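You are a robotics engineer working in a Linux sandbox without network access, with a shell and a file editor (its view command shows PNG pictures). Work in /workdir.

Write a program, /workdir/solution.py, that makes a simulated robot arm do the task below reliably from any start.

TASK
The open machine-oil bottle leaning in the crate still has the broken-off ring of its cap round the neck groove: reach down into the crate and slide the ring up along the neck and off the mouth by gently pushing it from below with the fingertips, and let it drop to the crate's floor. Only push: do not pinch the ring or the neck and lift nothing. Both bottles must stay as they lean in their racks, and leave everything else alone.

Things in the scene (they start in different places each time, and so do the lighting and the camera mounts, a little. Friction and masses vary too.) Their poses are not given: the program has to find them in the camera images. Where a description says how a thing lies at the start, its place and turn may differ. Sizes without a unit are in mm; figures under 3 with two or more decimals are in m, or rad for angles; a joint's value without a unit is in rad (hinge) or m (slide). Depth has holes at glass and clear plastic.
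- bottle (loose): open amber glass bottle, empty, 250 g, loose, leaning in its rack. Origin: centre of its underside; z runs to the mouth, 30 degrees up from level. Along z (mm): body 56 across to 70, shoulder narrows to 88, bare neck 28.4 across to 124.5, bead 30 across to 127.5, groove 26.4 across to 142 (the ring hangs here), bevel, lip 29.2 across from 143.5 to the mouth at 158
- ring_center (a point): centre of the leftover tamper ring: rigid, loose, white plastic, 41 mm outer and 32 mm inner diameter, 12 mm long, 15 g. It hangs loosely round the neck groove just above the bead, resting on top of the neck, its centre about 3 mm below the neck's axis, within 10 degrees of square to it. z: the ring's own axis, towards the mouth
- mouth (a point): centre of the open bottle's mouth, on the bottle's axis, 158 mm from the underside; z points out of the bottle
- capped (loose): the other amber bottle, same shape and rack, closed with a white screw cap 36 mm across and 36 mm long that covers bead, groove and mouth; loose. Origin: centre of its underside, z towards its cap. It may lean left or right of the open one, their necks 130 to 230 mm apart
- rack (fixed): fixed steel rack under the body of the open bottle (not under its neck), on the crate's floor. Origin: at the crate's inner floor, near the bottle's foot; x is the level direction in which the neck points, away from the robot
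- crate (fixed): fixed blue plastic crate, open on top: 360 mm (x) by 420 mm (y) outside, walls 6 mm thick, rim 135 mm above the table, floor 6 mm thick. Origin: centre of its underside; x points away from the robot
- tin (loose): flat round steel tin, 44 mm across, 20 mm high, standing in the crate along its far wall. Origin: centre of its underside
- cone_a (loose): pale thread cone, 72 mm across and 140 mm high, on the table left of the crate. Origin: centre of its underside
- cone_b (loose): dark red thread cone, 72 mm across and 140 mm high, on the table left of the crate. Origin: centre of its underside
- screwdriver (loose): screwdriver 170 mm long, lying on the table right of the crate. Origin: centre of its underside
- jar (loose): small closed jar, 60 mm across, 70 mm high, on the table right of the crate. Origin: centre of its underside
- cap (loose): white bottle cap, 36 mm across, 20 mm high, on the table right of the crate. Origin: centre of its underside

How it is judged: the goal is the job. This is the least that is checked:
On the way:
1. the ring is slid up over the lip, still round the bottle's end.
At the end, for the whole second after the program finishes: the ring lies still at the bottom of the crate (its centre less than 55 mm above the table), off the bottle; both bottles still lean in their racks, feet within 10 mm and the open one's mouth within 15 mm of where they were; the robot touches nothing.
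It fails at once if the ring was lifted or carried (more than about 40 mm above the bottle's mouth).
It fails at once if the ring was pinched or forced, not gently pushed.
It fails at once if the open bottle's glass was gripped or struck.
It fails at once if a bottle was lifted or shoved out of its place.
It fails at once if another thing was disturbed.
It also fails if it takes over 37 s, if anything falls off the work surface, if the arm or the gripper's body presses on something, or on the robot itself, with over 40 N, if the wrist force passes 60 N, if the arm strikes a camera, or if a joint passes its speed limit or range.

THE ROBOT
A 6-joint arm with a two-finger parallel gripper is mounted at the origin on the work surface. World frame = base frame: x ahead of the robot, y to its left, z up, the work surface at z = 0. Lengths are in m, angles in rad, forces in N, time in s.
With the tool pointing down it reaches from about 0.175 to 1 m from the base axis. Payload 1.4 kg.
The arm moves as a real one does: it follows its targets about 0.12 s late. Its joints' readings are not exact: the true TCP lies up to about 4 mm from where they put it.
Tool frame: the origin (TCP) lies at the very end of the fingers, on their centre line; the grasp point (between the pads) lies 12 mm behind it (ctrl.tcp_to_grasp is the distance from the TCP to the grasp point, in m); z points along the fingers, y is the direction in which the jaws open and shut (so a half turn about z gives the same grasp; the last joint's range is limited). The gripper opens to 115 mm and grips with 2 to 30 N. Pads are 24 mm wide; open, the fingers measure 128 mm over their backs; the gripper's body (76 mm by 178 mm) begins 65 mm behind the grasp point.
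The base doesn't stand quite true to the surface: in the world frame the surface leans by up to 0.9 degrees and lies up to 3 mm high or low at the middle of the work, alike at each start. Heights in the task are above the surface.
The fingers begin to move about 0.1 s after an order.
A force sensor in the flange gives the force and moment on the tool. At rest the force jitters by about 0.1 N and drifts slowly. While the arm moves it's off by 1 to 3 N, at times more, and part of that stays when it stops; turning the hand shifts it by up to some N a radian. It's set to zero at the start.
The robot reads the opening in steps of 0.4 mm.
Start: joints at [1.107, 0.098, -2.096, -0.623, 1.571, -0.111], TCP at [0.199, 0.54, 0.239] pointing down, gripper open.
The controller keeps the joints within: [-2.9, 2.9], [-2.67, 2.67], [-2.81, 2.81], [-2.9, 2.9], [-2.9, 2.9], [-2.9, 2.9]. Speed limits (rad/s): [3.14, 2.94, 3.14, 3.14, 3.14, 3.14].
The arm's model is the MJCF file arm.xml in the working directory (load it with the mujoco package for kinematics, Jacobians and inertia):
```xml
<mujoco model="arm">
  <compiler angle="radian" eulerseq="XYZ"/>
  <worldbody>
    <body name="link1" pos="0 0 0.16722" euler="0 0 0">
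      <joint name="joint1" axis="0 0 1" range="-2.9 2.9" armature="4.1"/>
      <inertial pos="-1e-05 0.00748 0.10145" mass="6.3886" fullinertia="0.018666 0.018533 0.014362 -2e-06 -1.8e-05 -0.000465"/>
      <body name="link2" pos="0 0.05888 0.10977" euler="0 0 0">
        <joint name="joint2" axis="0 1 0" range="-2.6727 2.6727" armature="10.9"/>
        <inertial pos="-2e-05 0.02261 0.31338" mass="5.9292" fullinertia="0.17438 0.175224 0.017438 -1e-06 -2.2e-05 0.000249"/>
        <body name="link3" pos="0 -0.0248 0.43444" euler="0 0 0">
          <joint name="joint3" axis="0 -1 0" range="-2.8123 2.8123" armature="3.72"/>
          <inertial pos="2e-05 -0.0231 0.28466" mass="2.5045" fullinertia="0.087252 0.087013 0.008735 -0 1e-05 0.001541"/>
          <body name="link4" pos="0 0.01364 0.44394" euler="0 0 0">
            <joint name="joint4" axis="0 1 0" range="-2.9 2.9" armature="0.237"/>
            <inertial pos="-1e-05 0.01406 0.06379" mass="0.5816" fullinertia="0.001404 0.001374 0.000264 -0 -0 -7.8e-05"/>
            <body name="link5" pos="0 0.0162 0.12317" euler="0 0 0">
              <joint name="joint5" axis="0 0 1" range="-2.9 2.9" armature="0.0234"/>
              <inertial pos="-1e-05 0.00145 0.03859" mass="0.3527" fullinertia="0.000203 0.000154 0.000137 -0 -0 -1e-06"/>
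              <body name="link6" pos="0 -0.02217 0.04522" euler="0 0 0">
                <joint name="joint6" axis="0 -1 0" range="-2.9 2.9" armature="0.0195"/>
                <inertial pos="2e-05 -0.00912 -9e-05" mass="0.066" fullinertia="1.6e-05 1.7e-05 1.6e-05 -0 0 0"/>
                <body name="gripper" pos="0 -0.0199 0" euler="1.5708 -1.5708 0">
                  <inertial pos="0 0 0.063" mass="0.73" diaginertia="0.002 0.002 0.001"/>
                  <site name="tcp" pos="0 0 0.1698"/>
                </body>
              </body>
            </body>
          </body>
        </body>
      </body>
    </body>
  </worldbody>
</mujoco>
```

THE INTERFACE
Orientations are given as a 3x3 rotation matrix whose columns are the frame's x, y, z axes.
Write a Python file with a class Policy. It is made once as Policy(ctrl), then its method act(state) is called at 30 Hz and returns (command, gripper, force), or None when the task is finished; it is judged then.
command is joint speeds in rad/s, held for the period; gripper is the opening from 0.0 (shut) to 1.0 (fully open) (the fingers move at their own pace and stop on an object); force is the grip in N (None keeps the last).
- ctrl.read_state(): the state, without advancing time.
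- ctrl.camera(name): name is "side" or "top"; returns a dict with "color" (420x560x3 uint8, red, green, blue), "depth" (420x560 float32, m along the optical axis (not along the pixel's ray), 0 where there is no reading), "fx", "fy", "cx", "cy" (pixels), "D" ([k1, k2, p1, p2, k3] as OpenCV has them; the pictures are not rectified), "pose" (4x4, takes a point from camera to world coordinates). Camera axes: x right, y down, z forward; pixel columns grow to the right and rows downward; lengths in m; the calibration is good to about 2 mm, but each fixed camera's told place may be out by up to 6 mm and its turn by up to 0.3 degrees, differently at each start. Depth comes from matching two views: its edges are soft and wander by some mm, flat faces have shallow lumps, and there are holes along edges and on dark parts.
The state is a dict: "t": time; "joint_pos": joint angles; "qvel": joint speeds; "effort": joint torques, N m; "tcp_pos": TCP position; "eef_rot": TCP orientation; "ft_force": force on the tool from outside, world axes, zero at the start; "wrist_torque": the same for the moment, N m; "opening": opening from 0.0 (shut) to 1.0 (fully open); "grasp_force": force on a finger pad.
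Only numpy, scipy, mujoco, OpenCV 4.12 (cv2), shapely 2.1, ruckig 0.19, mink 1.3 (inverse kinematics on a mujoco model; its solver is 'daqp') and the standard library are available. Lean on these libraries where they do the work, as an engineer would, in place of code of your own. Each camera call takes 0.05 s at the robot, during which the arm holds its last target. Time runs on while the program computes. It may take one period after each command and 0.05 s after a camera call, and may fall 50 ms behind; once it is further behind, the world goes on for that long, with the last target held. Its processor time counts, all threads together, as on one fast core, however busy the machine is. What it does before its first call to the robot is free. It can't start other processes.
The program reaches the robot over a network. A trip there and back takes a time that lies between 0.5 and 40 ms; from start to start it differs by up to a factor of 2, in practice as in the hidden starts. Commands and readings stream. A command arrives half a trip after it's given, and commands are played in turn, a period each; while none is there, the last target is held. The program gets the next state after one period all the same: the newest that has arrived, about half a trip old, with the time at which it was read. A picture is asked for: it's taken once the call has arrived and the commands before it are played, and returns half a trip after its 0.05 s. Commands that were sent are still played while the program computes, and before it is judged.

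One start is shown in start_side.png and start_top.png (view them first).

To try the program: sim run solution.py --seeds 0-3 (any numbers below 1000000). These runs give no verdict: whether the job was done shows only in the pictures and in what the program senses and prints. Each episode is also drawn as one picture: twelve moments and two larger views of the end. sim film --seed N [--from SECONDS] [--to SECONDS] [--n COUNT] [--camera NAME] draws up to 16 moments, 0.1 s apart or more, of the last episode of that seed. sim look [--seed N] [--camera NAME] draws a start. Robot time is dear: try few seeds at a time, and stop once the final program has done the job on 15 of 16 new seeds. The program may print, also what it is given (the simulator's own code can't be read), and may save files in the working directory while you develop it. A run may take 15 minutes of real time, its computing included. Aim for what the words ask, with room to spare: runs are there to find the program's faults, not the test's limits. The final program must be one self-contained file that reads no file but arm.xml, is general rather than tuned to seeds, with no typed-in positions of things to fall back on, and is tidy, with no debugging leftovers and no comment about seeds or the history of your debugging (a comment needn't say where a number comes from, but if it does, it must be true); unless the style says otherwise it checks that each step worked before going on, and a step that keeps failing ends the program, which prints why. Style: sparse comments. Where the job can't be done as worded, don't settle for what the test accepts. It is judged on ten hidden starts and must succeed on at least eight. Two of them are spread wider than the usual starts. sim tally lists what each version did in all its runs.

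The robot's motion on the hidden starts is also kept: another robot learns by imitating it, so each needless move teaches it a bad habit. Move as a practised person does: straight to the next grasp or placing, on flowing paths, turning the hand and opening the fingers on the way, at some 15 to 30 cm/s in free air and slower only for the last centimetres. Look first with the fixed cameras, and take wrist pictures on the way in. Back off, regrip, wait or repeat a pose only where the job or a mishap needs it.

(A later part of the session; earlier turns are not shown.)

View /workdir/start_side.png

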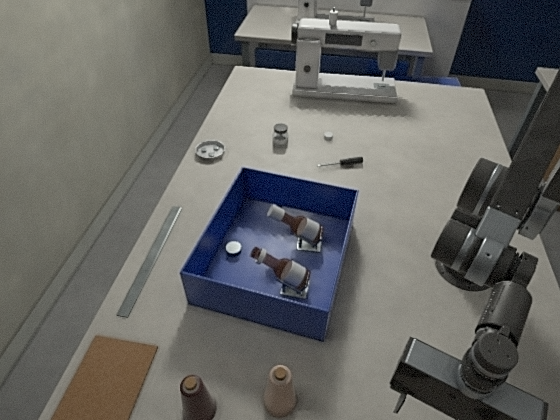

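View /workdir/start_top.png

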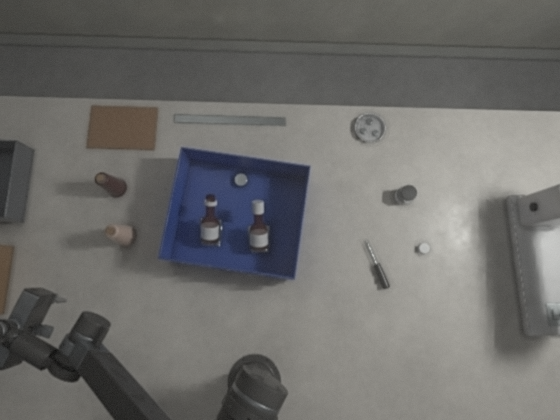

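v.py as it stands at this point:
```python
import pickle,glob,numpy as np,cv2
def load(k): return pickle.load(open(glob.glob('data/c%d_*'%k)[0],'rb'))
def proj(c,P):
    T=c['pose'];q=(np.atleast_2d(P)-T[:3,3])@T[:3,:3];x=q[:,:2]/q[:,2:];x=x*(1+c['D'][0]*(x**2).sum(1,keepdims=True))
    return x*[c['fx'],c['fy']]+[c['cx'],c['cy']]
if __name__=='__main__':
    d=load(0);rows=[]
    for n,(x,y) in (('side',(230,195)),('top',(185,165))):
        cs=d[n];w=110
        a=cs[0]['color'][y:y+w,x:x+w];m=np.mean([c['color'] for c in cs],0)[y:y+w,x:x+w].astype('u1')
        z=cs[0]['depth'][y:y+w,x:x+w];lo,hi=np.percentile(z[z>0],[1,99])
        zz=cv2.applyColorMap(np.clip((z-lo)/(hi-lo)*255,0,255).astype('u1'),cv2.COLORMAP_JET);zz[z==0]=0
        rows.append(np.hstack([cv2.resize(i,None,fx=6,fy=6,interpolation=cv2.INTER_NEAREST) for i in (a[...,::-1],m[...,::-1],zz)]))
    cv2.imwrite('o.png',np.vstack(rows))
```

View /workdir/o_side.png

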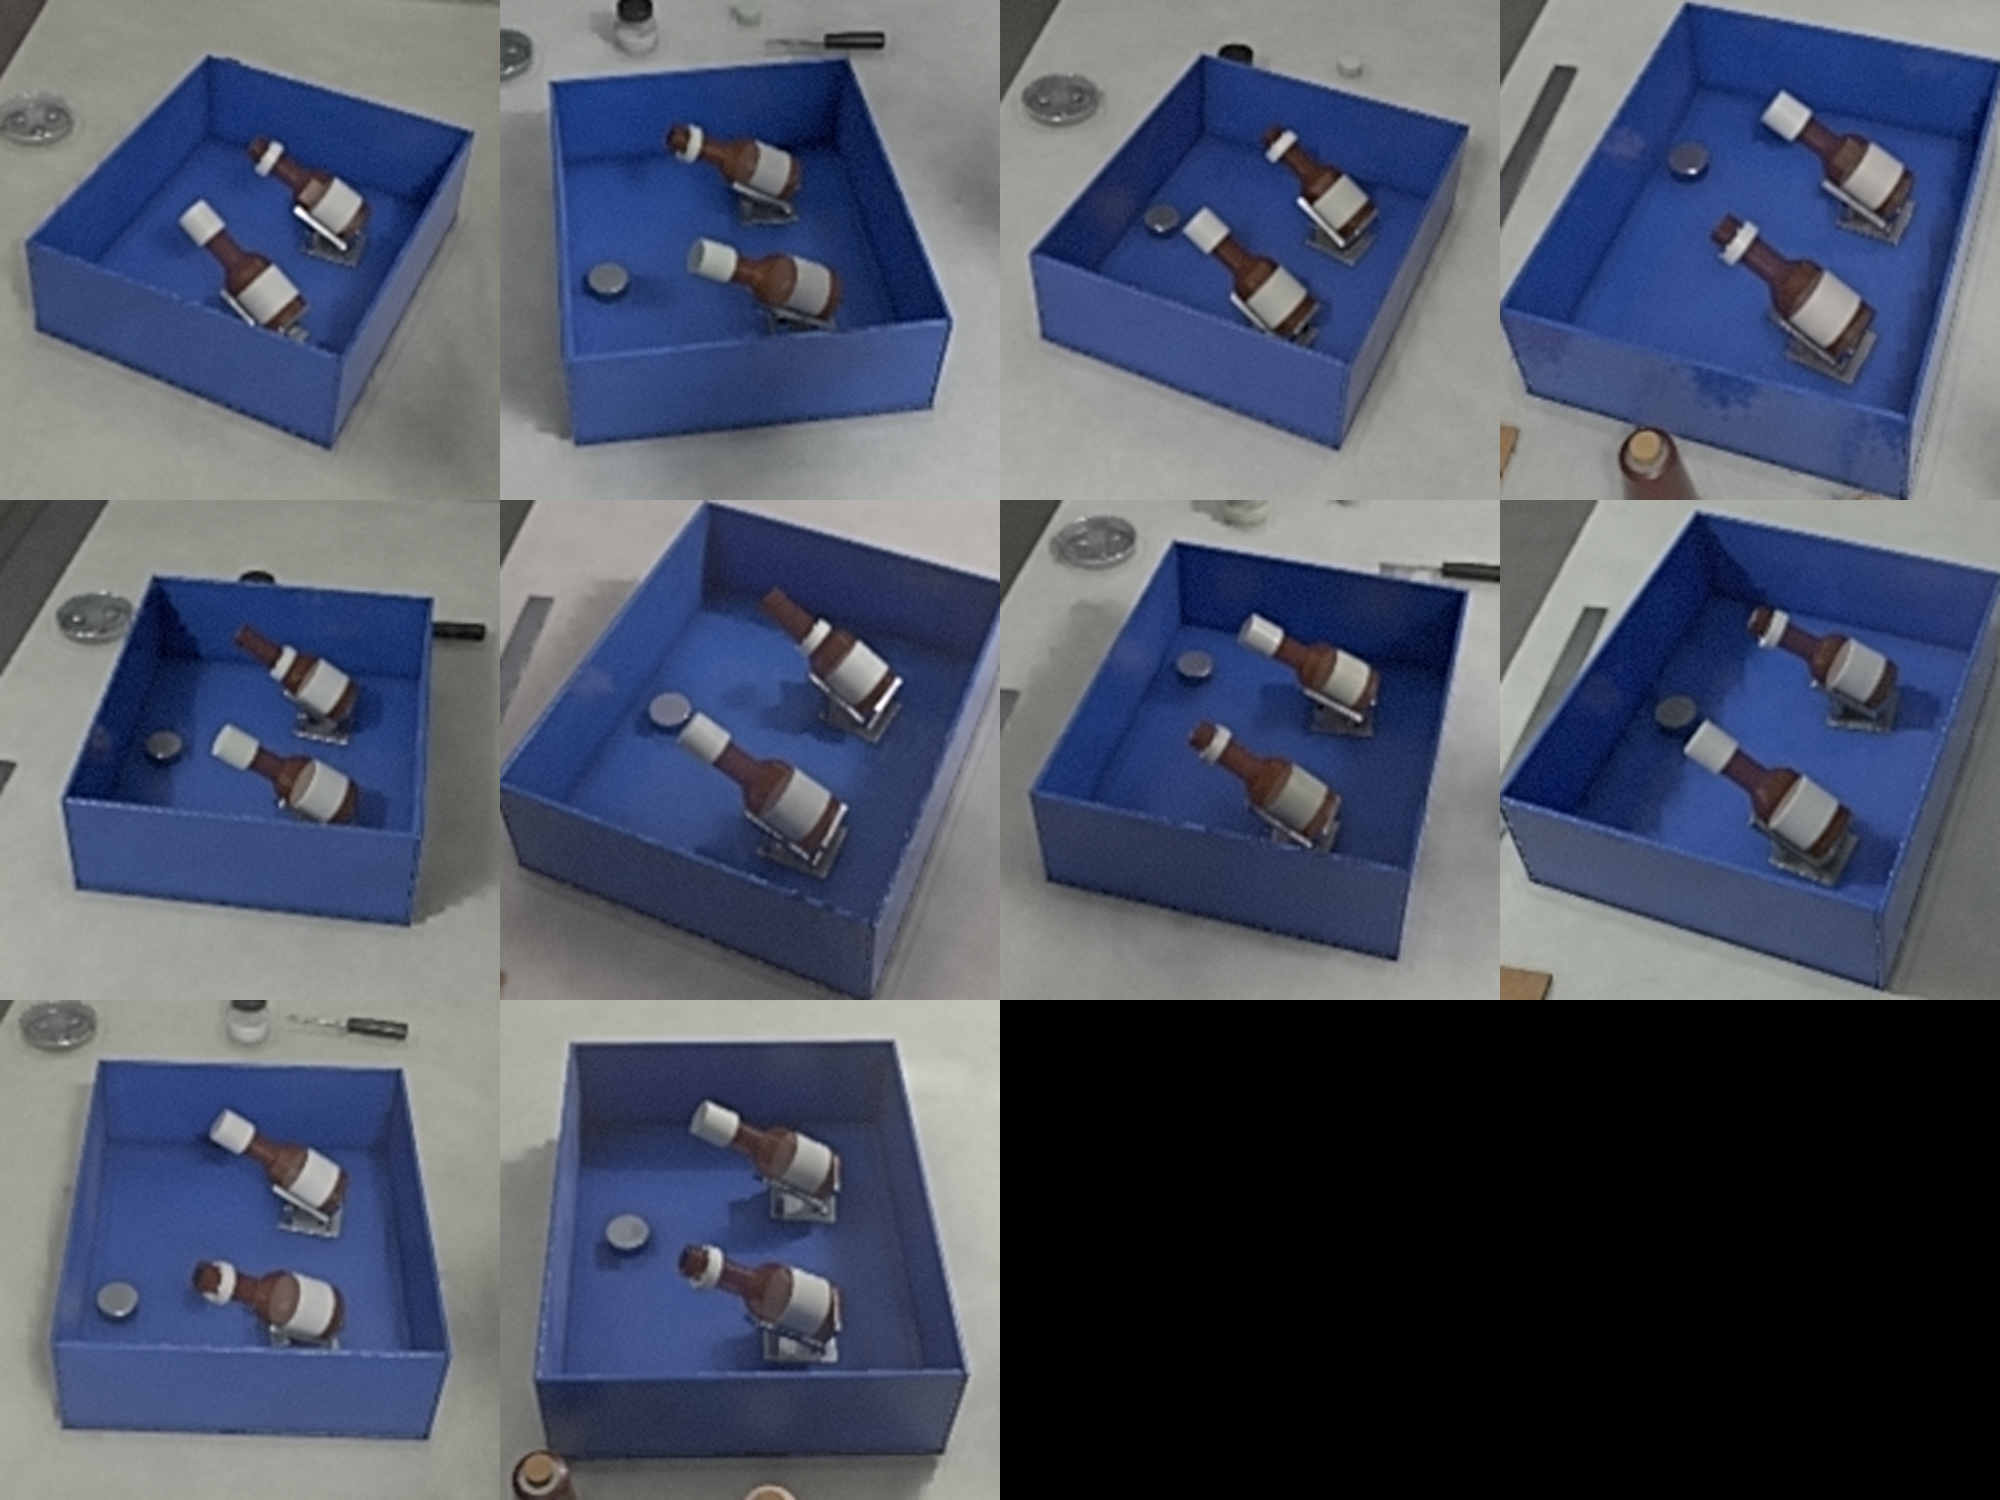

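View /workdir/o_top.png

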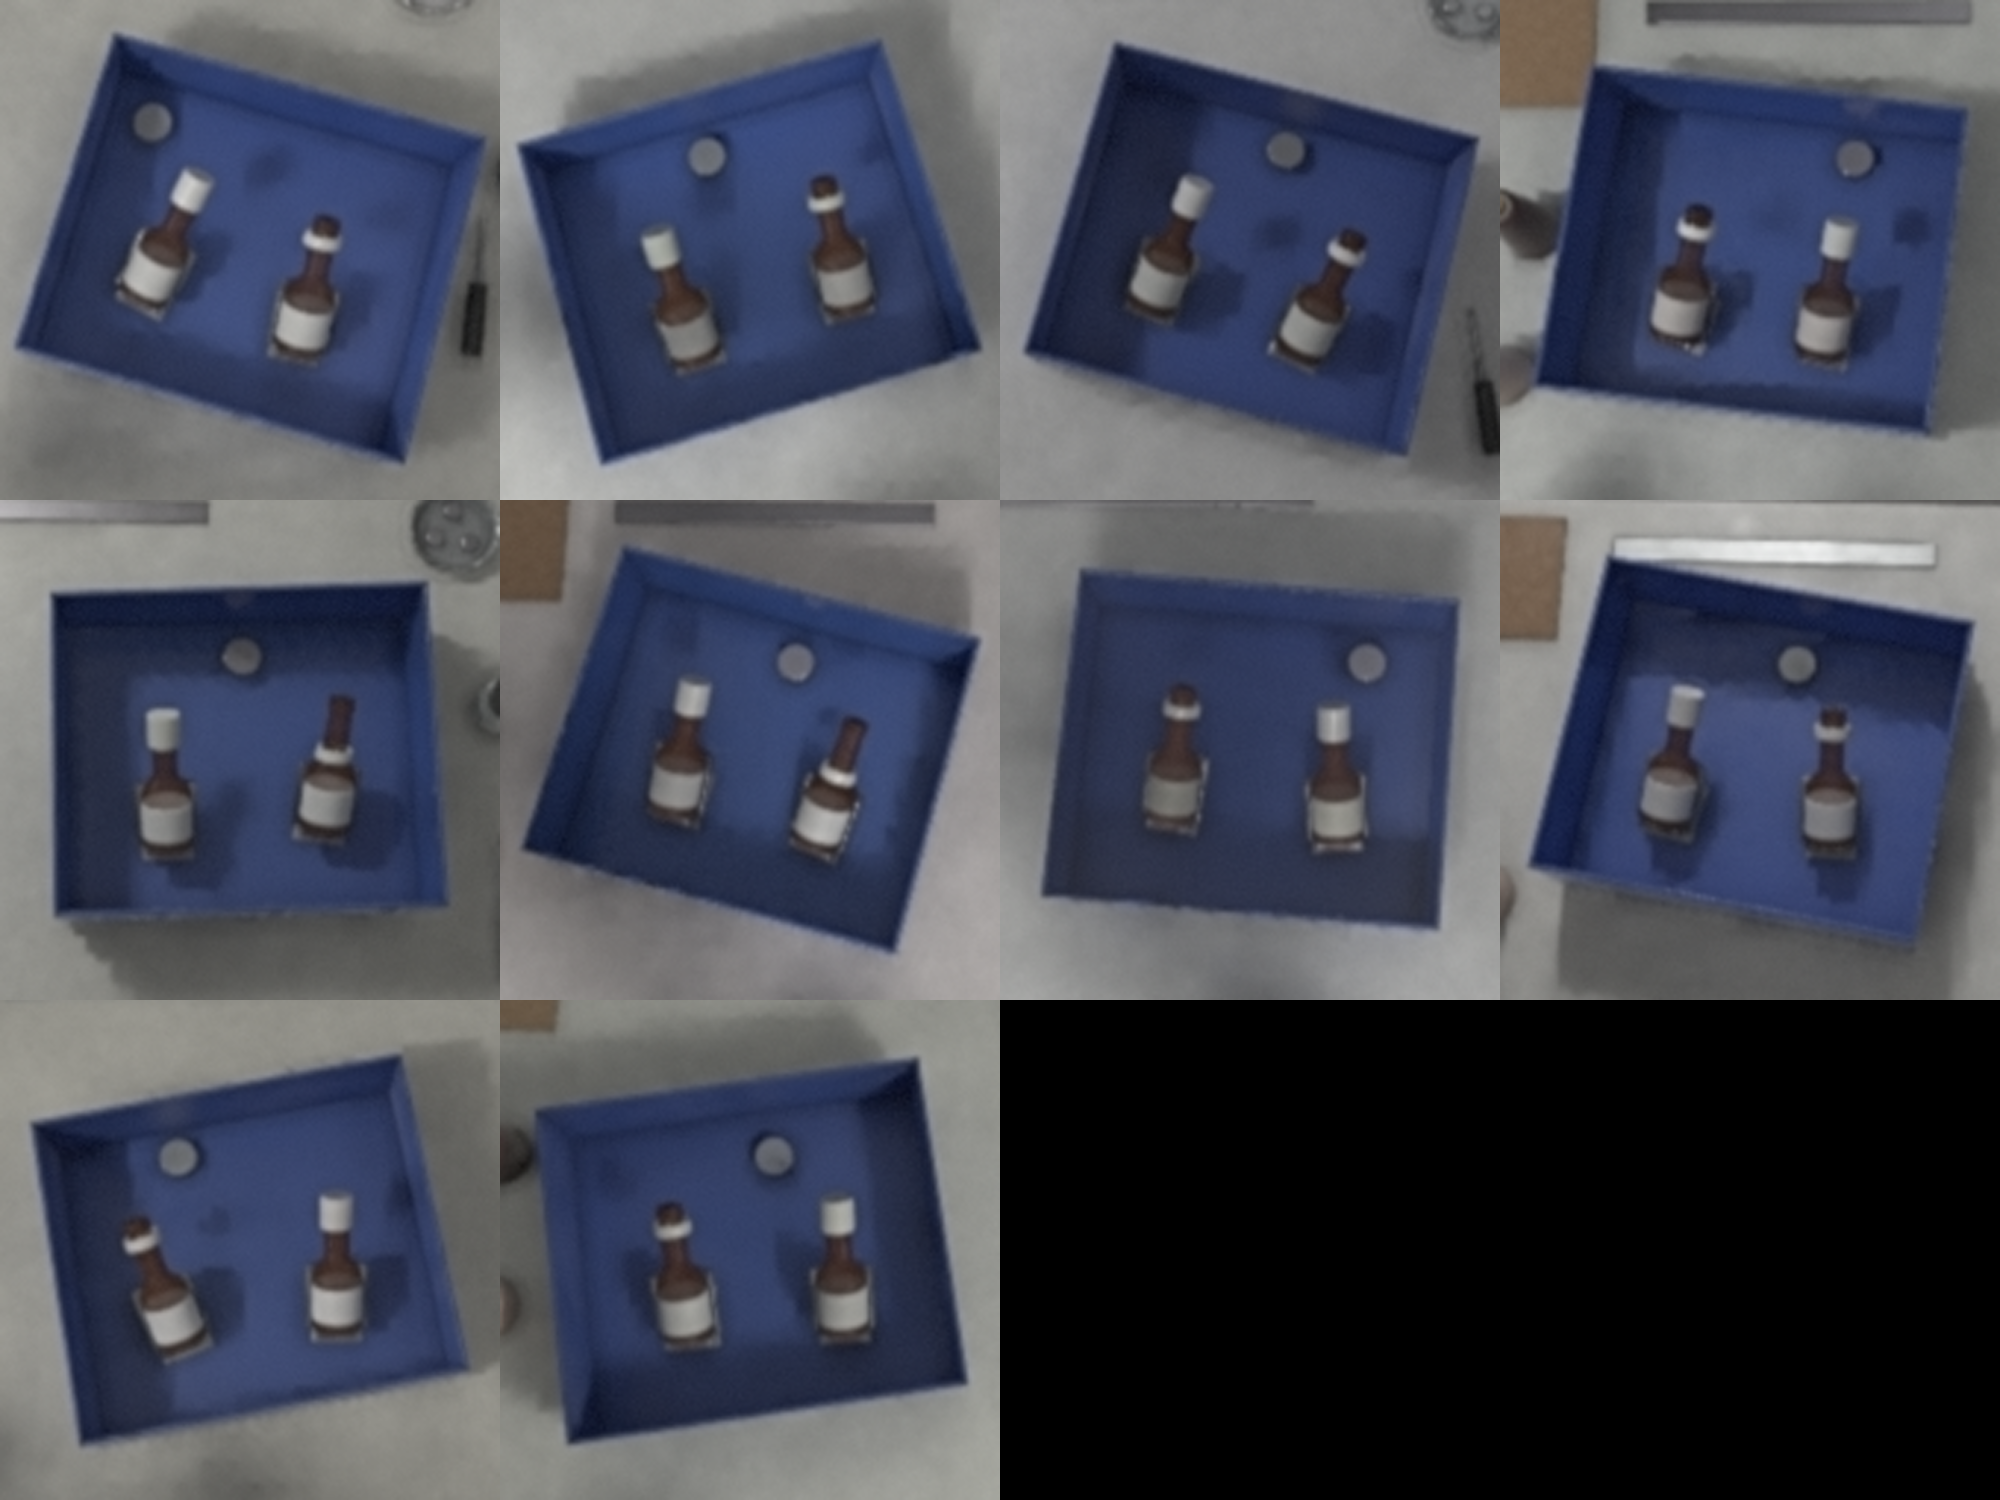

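```bash
cd /workdir; sim film --seed 3 --n 6; sim look --seed 4; ls pics . ; cat > v3.py <<'E'
from v import *
R=[]
for k,(x,y) in ((4,(0,0)),(5,(0,0))):
    cs=load(k)['side'];m=cs[0]['color'].astype(float)
    b=((m[...,2]>m[...,0]*1.4)&(m[...,2]>40)).astype('u1');b[:110]=0;b[:,480:]=0
    N,L,S,C=cv2.connectedComponentsWithStats(b);i=1+S[1:,4].argmax();x,y=(S[i,:2]+S[i,2:4]//2+[-10,-70])
    R.append(np.hstack([cv2.resize(c['color'][y:y+70,x:x+70,::-1],(490,490),interpolation=cv2.INTER_CUBIC) for c in cs]))
cv2.imwrite('o.png',np.vstack(R))
E
python v3.py
```

View /workdir/o.png

```text
picture: /workdir/pics/part_0_3.png
picture: /workdir/pics/look_1.png
.:
arm.xml
cap.py
data
o.png
o_side.png
o_top.png
pics
start_side.png
start_top.png
v.py
v2.py

pics:
look_1.png
part_0_3.png
```

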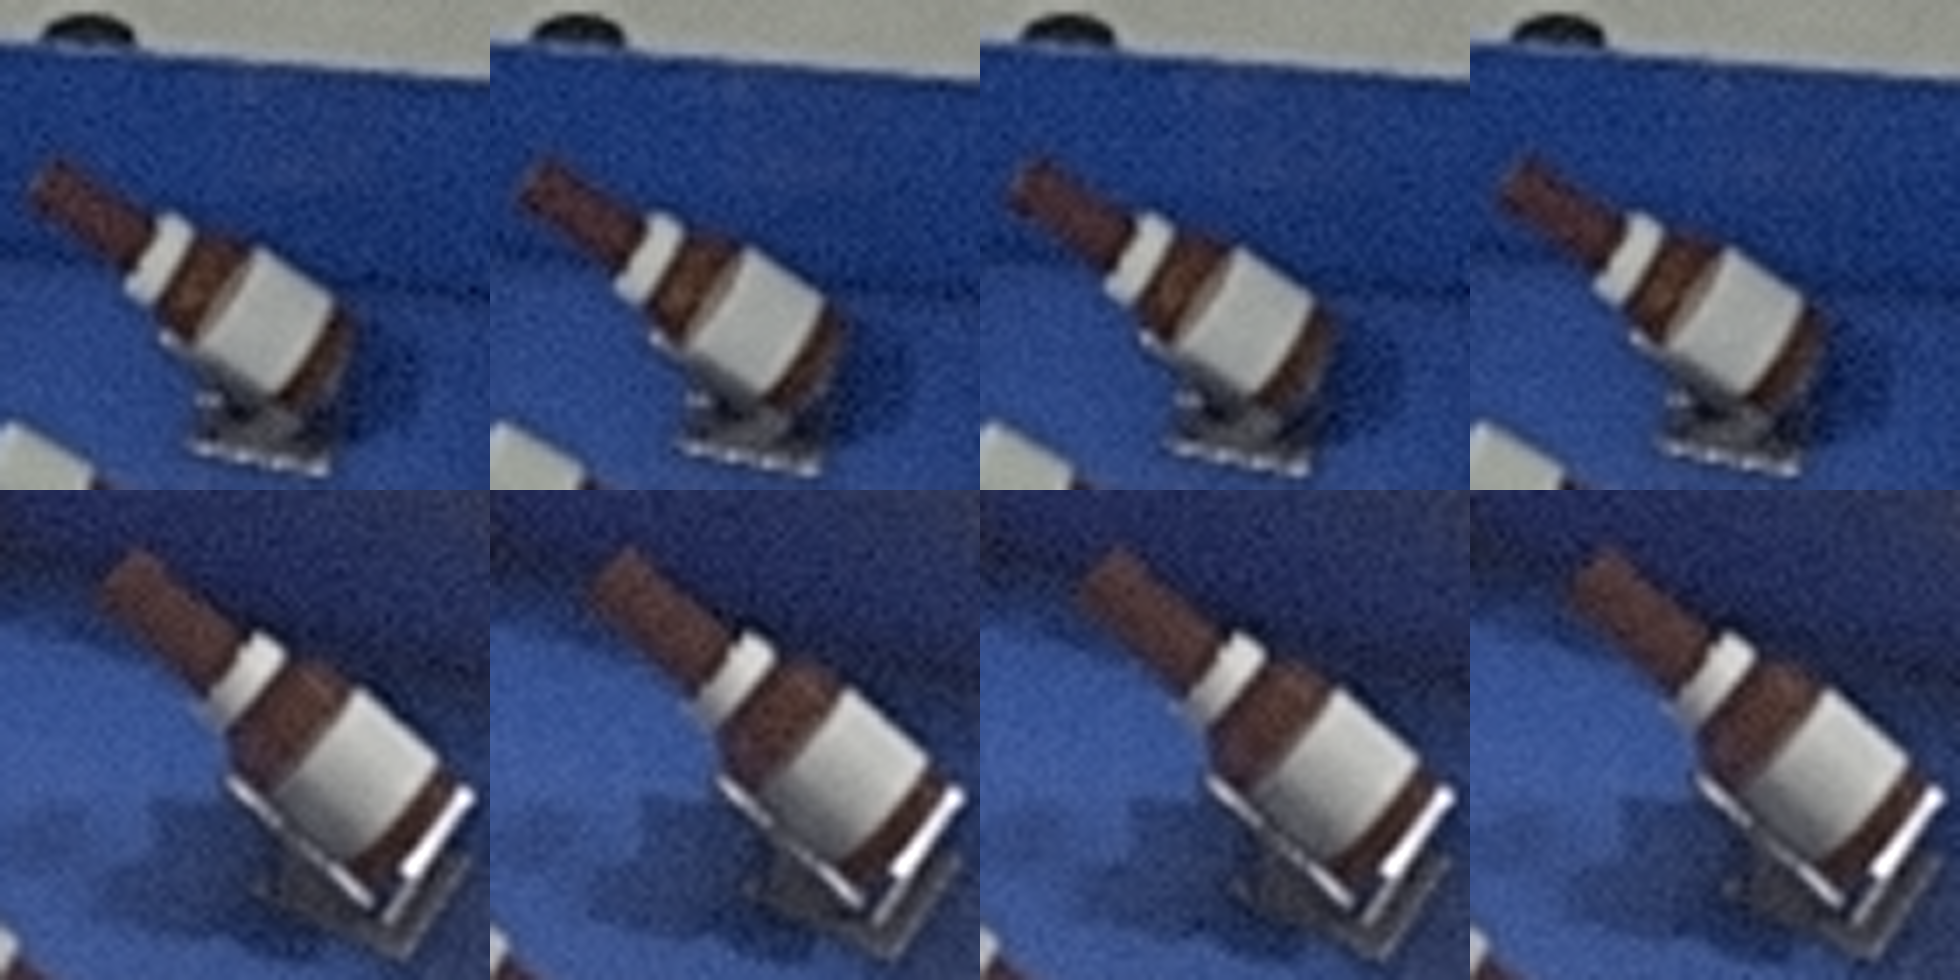

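View /workdir/pics/part_0_3.png

View /workdir/pics/look_1.png

```bash
cd /workdir; sim look --seed 4 --camera foo; sim film --seed 3 --camera foo; sim tally
```

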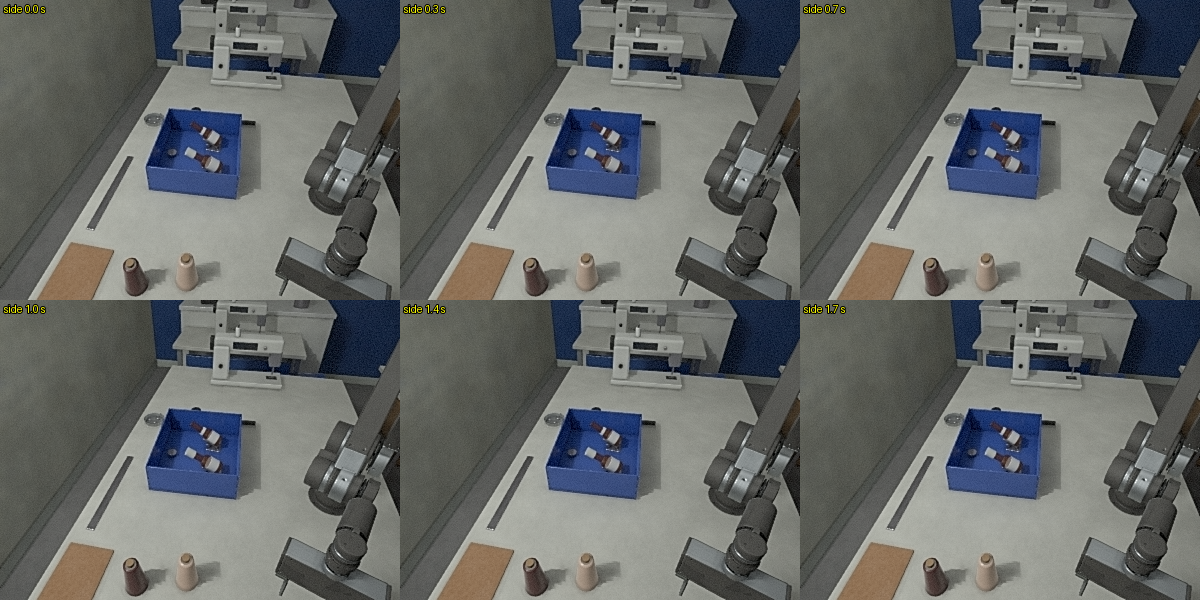

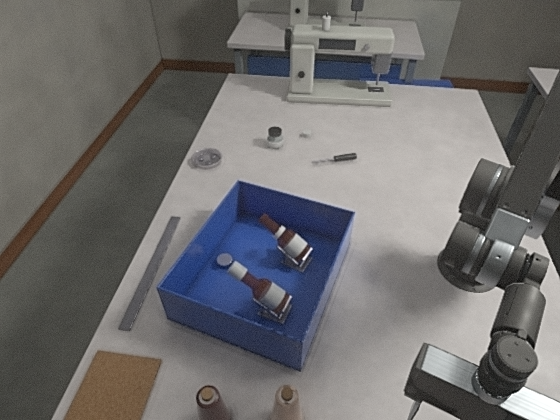

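```text
version 1, cap.py: 2 runs, on seeds 0-1; peak wrist force 0 N, highest fall 0 mm
version 2, cap.py: 8 runs, on seeds 2-9; peak wrist force 0 N, highest fall 0 mm
The program as it stands hasn't run.
refused: cameras: side, top
refused: cameras: side, top
```

```bash
cd /workdir; cat > fing.py <<'E'
import numpy as np, pickle, mujoco
from scipy.spatial.transform import Rotation as Ro
m=mujoco.MjModel.from_xml_path('arm.xml');d=mujoco.MjData(m)
def fk(q):
    d.qpos[:]=q;mujoco.mj_kinematics(m,d);mujoco.mj_comPos(m,d);return d.site_xpos[0].copy(),d.site_xmat[0].reshape(3,3).copy()
def ik(q,p,R):
    q=q.copy();J=np.zeros((6,6))
    for i in range(200):
        a,A=fk(q);e=np.r_[p-a,Ro.from_matrix(R@A.T).as_rotvec()];mujoco.mj_jacSite(m,d,J[:3],J[3:],0)
        dq=J.T@np.linalg.solve(J@J.T+1e-4*np.eye(6),e);q+=dq*min(1,.2/abs(dq).max())
    print(np.round(q,2),np.round(e,4));return q
def Rz(y,t=0): return Ro.from_euler('ZY',[y,-t]).as_matrix()@np.diag([1,-1,-1.])
class Policy:
    def __init__(s,c): s.c=c;s.g=s.run()
    def act(s,st): s.st=st;return next(s.g,None)
    def run(s):
        q=s.st['joint_pos'].copy();out=[]
        cam=s.c.camera('side')['pose'];p=cam[:3,3]+cam[:3,2]*.27+np.array([0,0,-.06])
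        for P,R,g,T in [(p,Rz(np.pi/2),.3,3),(p,Rz(np.pi/2,.0),1,1),(p,Rz(np.pi/4),.5,1),(p,Rz(0),.5,1),(p,Rz(0)@Ro.from_euler('x',.7).as_matrix(),.0,1.5),(p,Rz(np.pi/2,-.7),.3,2),(p,Rz(np.pi/2,.8),.3,2.5),(np.array([.5,0,.22]),Rz(0),.3,4)]:
            q1=ik(q,P,R);n=int(T*30);u=np.linspace(0,1,n+1);u=u**3*(10-15*u+6*u*u)
            for k in np.diff(u): yield (q1-q)*k*30,g,5
            q=q1
            for k in range(15): yield np.zeros(6),g,5
            out.append((s.st,[s.c.camera('side') for _ in range(4)],[s.c.camera('top') for _ in range(2)]))
            print(s.st['t'],s.st['joint_pos']-q,s.st['opening'],s.st['ft_force'])
        pickle.dump(out,open('fing.pkl','wb'))
if __name__=='__main__':
    q=np.array([1.107, 0.098, -2.096, -0.623, 1.571, -0.111]);p=np.array([.42,.8,.88])+.27*np.array([.12,-.73,-.67])-[0,0,.06]
    for P,R,g,T in [(p,Rz(np.pi/2),.3,3),(p,Rz(np.pi/2,.0),1,1),(p,Rz(np.pi/4),.5,1),(p,Rz(0),.5,1),(p,Rz(0)@Ro.from_euler('x',.7).as_matrix(),.0,1.5),(p,Rz(np.pi/2,-.7),.3,2),(p,Rz(np.pi/2,.8),.3,2.5),(np.array([.5,0,.22]),Rz(0),.3,4)]: q=ik(q,P,R)
E
python fing.py; mkdir -p looks; time for s in $(seq 10 39); do f=$(sim look --seed $s --camera top | sed 's/picture: //'); mv $f looks/$s.png; done
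python - <<'E'
import cv2,numpy as np
T=[]
for s in range(10,40):
    im=cv2.imread('looks/%d.png'%s);m=im.astype(float)
    b=((m[...,0]>m[...,2]*1.4)&(m[...,0]>40)).astype('u1');b[:100]=0
    N,L,S,C=cv2.connectedComponentsWithStats(b);i=1+S[1:,4].argmax();x,y=(S[i,:2]+S[i,2:4]//2-80)
    T.append(cv2.resize(im[y:y+160,x:x+160],(320,320),interpolation=cv2.INTER_CUBIC))
cv2.imwrite('o.png',np.vstack([np.hstack(T[i:i+6]) for i in range(0,30,6)]))
E
```

View /workdir/o.png

```text
[ 0.84  0.42 -0.75  0.41  1.57 -0.73] [ 0.  0.  0.  0.  0. -0.]
[ 0.84  0.42 -0.75  0.41  1.57 -0.73] [0. 0. 0. 0. 0. 0.]
[ 0.84  0.42 -0.75  0.41  1.57  0.06] [ 0.  0.  0.  0. -0. -0.]
[ 0.84  0.42 -0.75  0.41  1.57  0.84] [ 0.  0.  0.  0.  0. -0.]
[ 0.7   0.13 -1.42 -0.47  2.09  0.84] [ 0.  0.  0. -0.  0. -0.]
[ 0.95  0.8  -0.13  1.24  1.18 -0.51] [ 0.0312  0.0474  0.0485 -0.0034  0.0023 -0.0019]
[ 0.68  0.12 -1.48 -0.61  2.16 -0.71] [ 0. -0. -0.  0. -0.  0.]
[-0.13 -0.04 -2.29 -0.68  1.57 -0.13] [-0. -0.  0. -0. -0.  0.]

real	2m38.123s
user	0m1.875s
sys	0m0.711s
```

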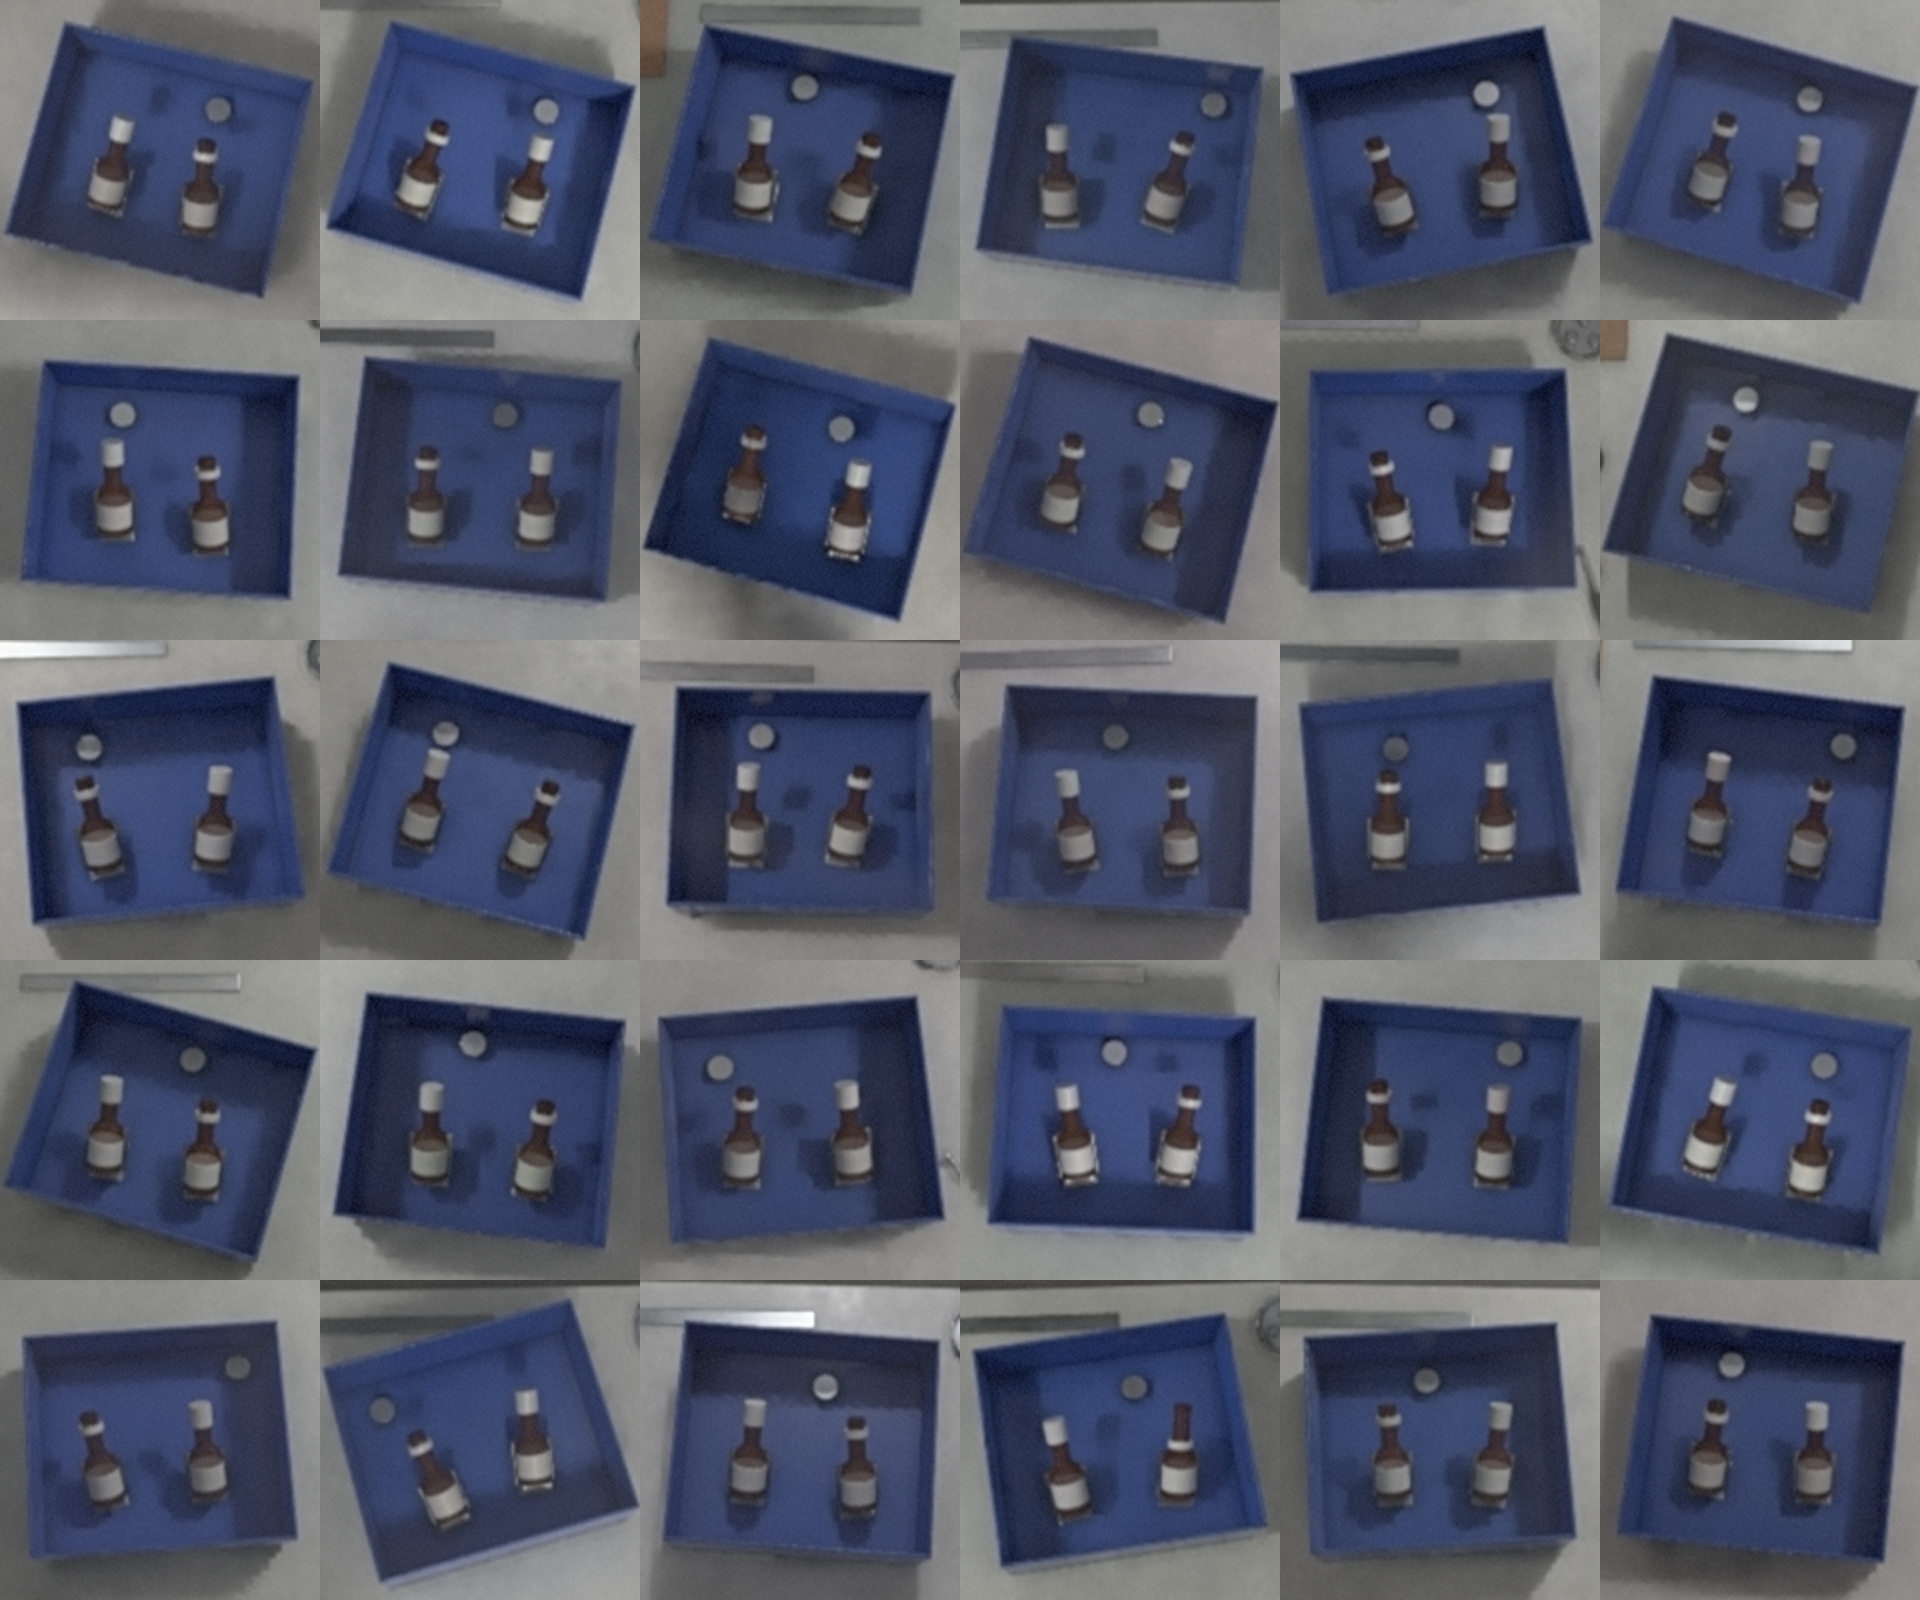

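```bash
cd /workdir; python - <<'E'
s=open('fing.py').read()
import re
old=s[s.index("[(p,Rz(np.pi/2),.3,3)"):s.index(":\n            q1=ik")]
new="[(p,Rz(np.pi/2,.8),.3,3.5),(p,Rz(np.pi/2,.8),1,.5),(p,Rz(np.pi/2,.8)@Ro.from_euler('z',.8).as_matrix(),.5,1.2),(p,Rz(np.pi/2,.8)@Ro.from_euler('z',1.57).as_matrix(),.5,1.2),(p,Rz(0),.5,2),(np.array([.5,0,.2]),Rz(0),.3,4),(np.array([.5,0,.2]),Rz(0,.52),.3,1.5),(np.array([.5,0,.2]),Rz(0,.52),.6,.5)]"
open('fing.py','w').write(s.replace(old,new))
E
python fing.py; sim run fing.py --seeds 0; cat > v4.py <<'E'
from v import *
o=pickle.load(open('fing.pkl','rb'));T=[]
for i,(st,S,Tp) in enumerate(o):
  for cs in ([S] if i<5 else [S,Tp]):
    m=np.mean([c['color'] for c in cs],0);w=110 if i<5 else 50
    u=proj(cs[0],st['tcp_pos']-.03*st['eef_rot'][:,2])[0].astype(int)
    im=cv2.getRectSubPix(m.astype('u1'),(2*w,2*w),(float(u[0]),float(u[1])))
    im=cv2.resize((255*(im/255)**.7).astype('u1'),(500,500),interpolation=cv2.INTER_CUBIC)[...,::-1].copy()
    t=(proj(cs[0],st['tcp_pos'])[0]-u+w)*250/w;cv2.circle(im,tuple(t.astype(int)),2,(0,0,255),-1);T.append(im)
T+=[T[0]*0]
cv2.imwrite('o.png',np.vstack([np.hstack(T[i:i+4]) for i in (0,4,8)]))
E
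python v4.py
```

View /workdir/o.png

```text
[ 0.68  0.12 -1.48 -0.61  2.16 -0.71] [ 0.  0. -0.  0.  0.  0.]
[ 0.68  0.12 -1.48 -0.61  2.16 -0.71] [-0. -0. -0. -0.  0.  0.]
[ 0.68  0.12 -1.48 -0.61  2.16  0.09] [ 0.  0.  0.  0. -0. -0.]
[ 0.68  0.12 -1.48 -0.61  2.16  0.86] [-0.  0.  0.  0.  0.  0.]
[ 0.84  0.42 -0.75  0.41  1.57  0.84] [-0. -0.  0. -0.  0. -0.]
[-0.13 -0.   -2.31 -0.74  1.57 -0.13] [ 0.  0. -0.  0.  0. -0.]
[-0.16  0.15 -2.58 -1.67  1.65 -0.14] [ 0.  0.  0.  0. -0.  0.]
[-0.16  0.15 -2.58 -1.67  1.65 -0.14] [ 0. -0.  0. -0.  0. -0.]
seed 0: stopped at 20.97 s: the program stopped with an error, or used up its computing time (20.97 s)
  peaks (forces smoothed over 0.04 s; joint_speed as a share of its limit): {'wrist_N': 0.26, 'joint_speed': 0.39}
  printed:
    Traceback (most recent call last):
      File "/workdir/fing.py", line 15, in act
        def act(s,st): s.st=st;return next(s.g,None)
                                      ~~~~^^^^^^^^^^
      File "/workdir/fing.py", line 26, in run
        pickle.dump(out,open('fing.pkl','wb'))
        ~~~~~~~~~~~^^^^^^^^^^^^^^^^^^^^^^^^^^^
    OSError: [Errno 27] File too large
    [ 0.68  0.12 -1.48 -0.61  2.16 -0.71] [-0.  0.  0.  0.  0.  0.]
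    4.05 [ 5.06944842e-05  1.89435703e-06 -4.54071826e-05 -4.46325815e-04
      2.83472030e-05 -1.58391100e-05] 0.3000173761946134 [-3.02107778 -1.28645057  4.4593415 ]
    [ 0.68  0.12 -1.48 -0.61  2.16 -0.71] [ 0. -0.  0.  0. -0. -0.]
    5.3667 [ 4.53466339e-08 -1.44633338e-06  2.05323675e-05 -4.37187923e-04
      2.09504613e-05 -2.18602317e-05] 0.9990269331016507 [-2.74692364 -1.19933099  4.65062883]
    [ 0.68  0.12 -1.48 -0.61  2.16  0.09] [ 0.  0. -0. -0.  0. -0.]
    7.3833 [-5.38510620e-06  3.81793156e-06  2.43398623e-05 -4.47376815e-04
      2.58646443e-05  1.55253745e-05] 0.5010599478714162 [ 2.44625056 -2.23515504  3.75699957]
    [ 0.68  0.12 -1.48 -0.61  2.16  0.86] [-0.  0.  0. -0. -0.  0.]
    9.3917 [-4.37391967e-06  7.79558423e-06  1.93789346e-05 -4.52065267e-04
      1.50777570e-05  5.05142119e-05] 0.5010599478714162 [ 4.87354514 -5.25264628  0.70682564]
    [ 0.84  0.42 -0.74  0.41  1.57  0.84] [-0.  0.  0. -0.  0. -0.]
    12.2083 [-9.98939132e-05 -9.92859633e-05 -1.55248699e-04 -5.19494889e-04
     -1.74956875e-05  3.24418707e-05] 0.5010599478714162 [ 5.59964734 -5.33543716 -0.11208239]
    [-0.13 -0.   -2.31 -0.74  1.57 -0.13] [ 0.  0. -0.  0.  0.  0.]
    17.025 [ 6.96176696e-05  1.83034103e-05  1.19984490e-04 -4.95686100e-04
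     -1.43656557e-05 -1.84403656e-05] 0.3000173761946134 [ 5.61430427 -5.33505141 -0.06426877]
    [-0.16  0.15 -2.58 -1.67  1.65 -0.14] [-0.  0.  0. -0.  0.  0.]
    19.3417 [-2.64639176e-06 -2.62931659e-04  3.67846935e-04 -4.35927847e-04
     -2.29312234e-05  1.07620759e-05] 0.3000173761946134 [ 5.07834997 -5.62309454  2.80919318]
    [-0.16  0.15 -2.58 -1.67  1.65 -0.14] [ 0.  0. -0.  0.  0.  0.]
    20.65 [-3.57491357e-06 -1.65693716e-05 -5.68921529e-05 -4.71852709e-04
     -1.19658671e-06  9.81893235e-06] 0.6000347523892268 [ 5.27734262 -5.43864697  3.21348035]
seed 0 drawn, picture: /workdir/pics/film_11_0.png
1 run
Traceback (most recent call last):
  File "/workdir/v4.py", line 2, in <module>
    o=pickle.load(open('fing.pkl','rb'));T=[]
_pickle.UnpicklingError: pickle data was truncated
```

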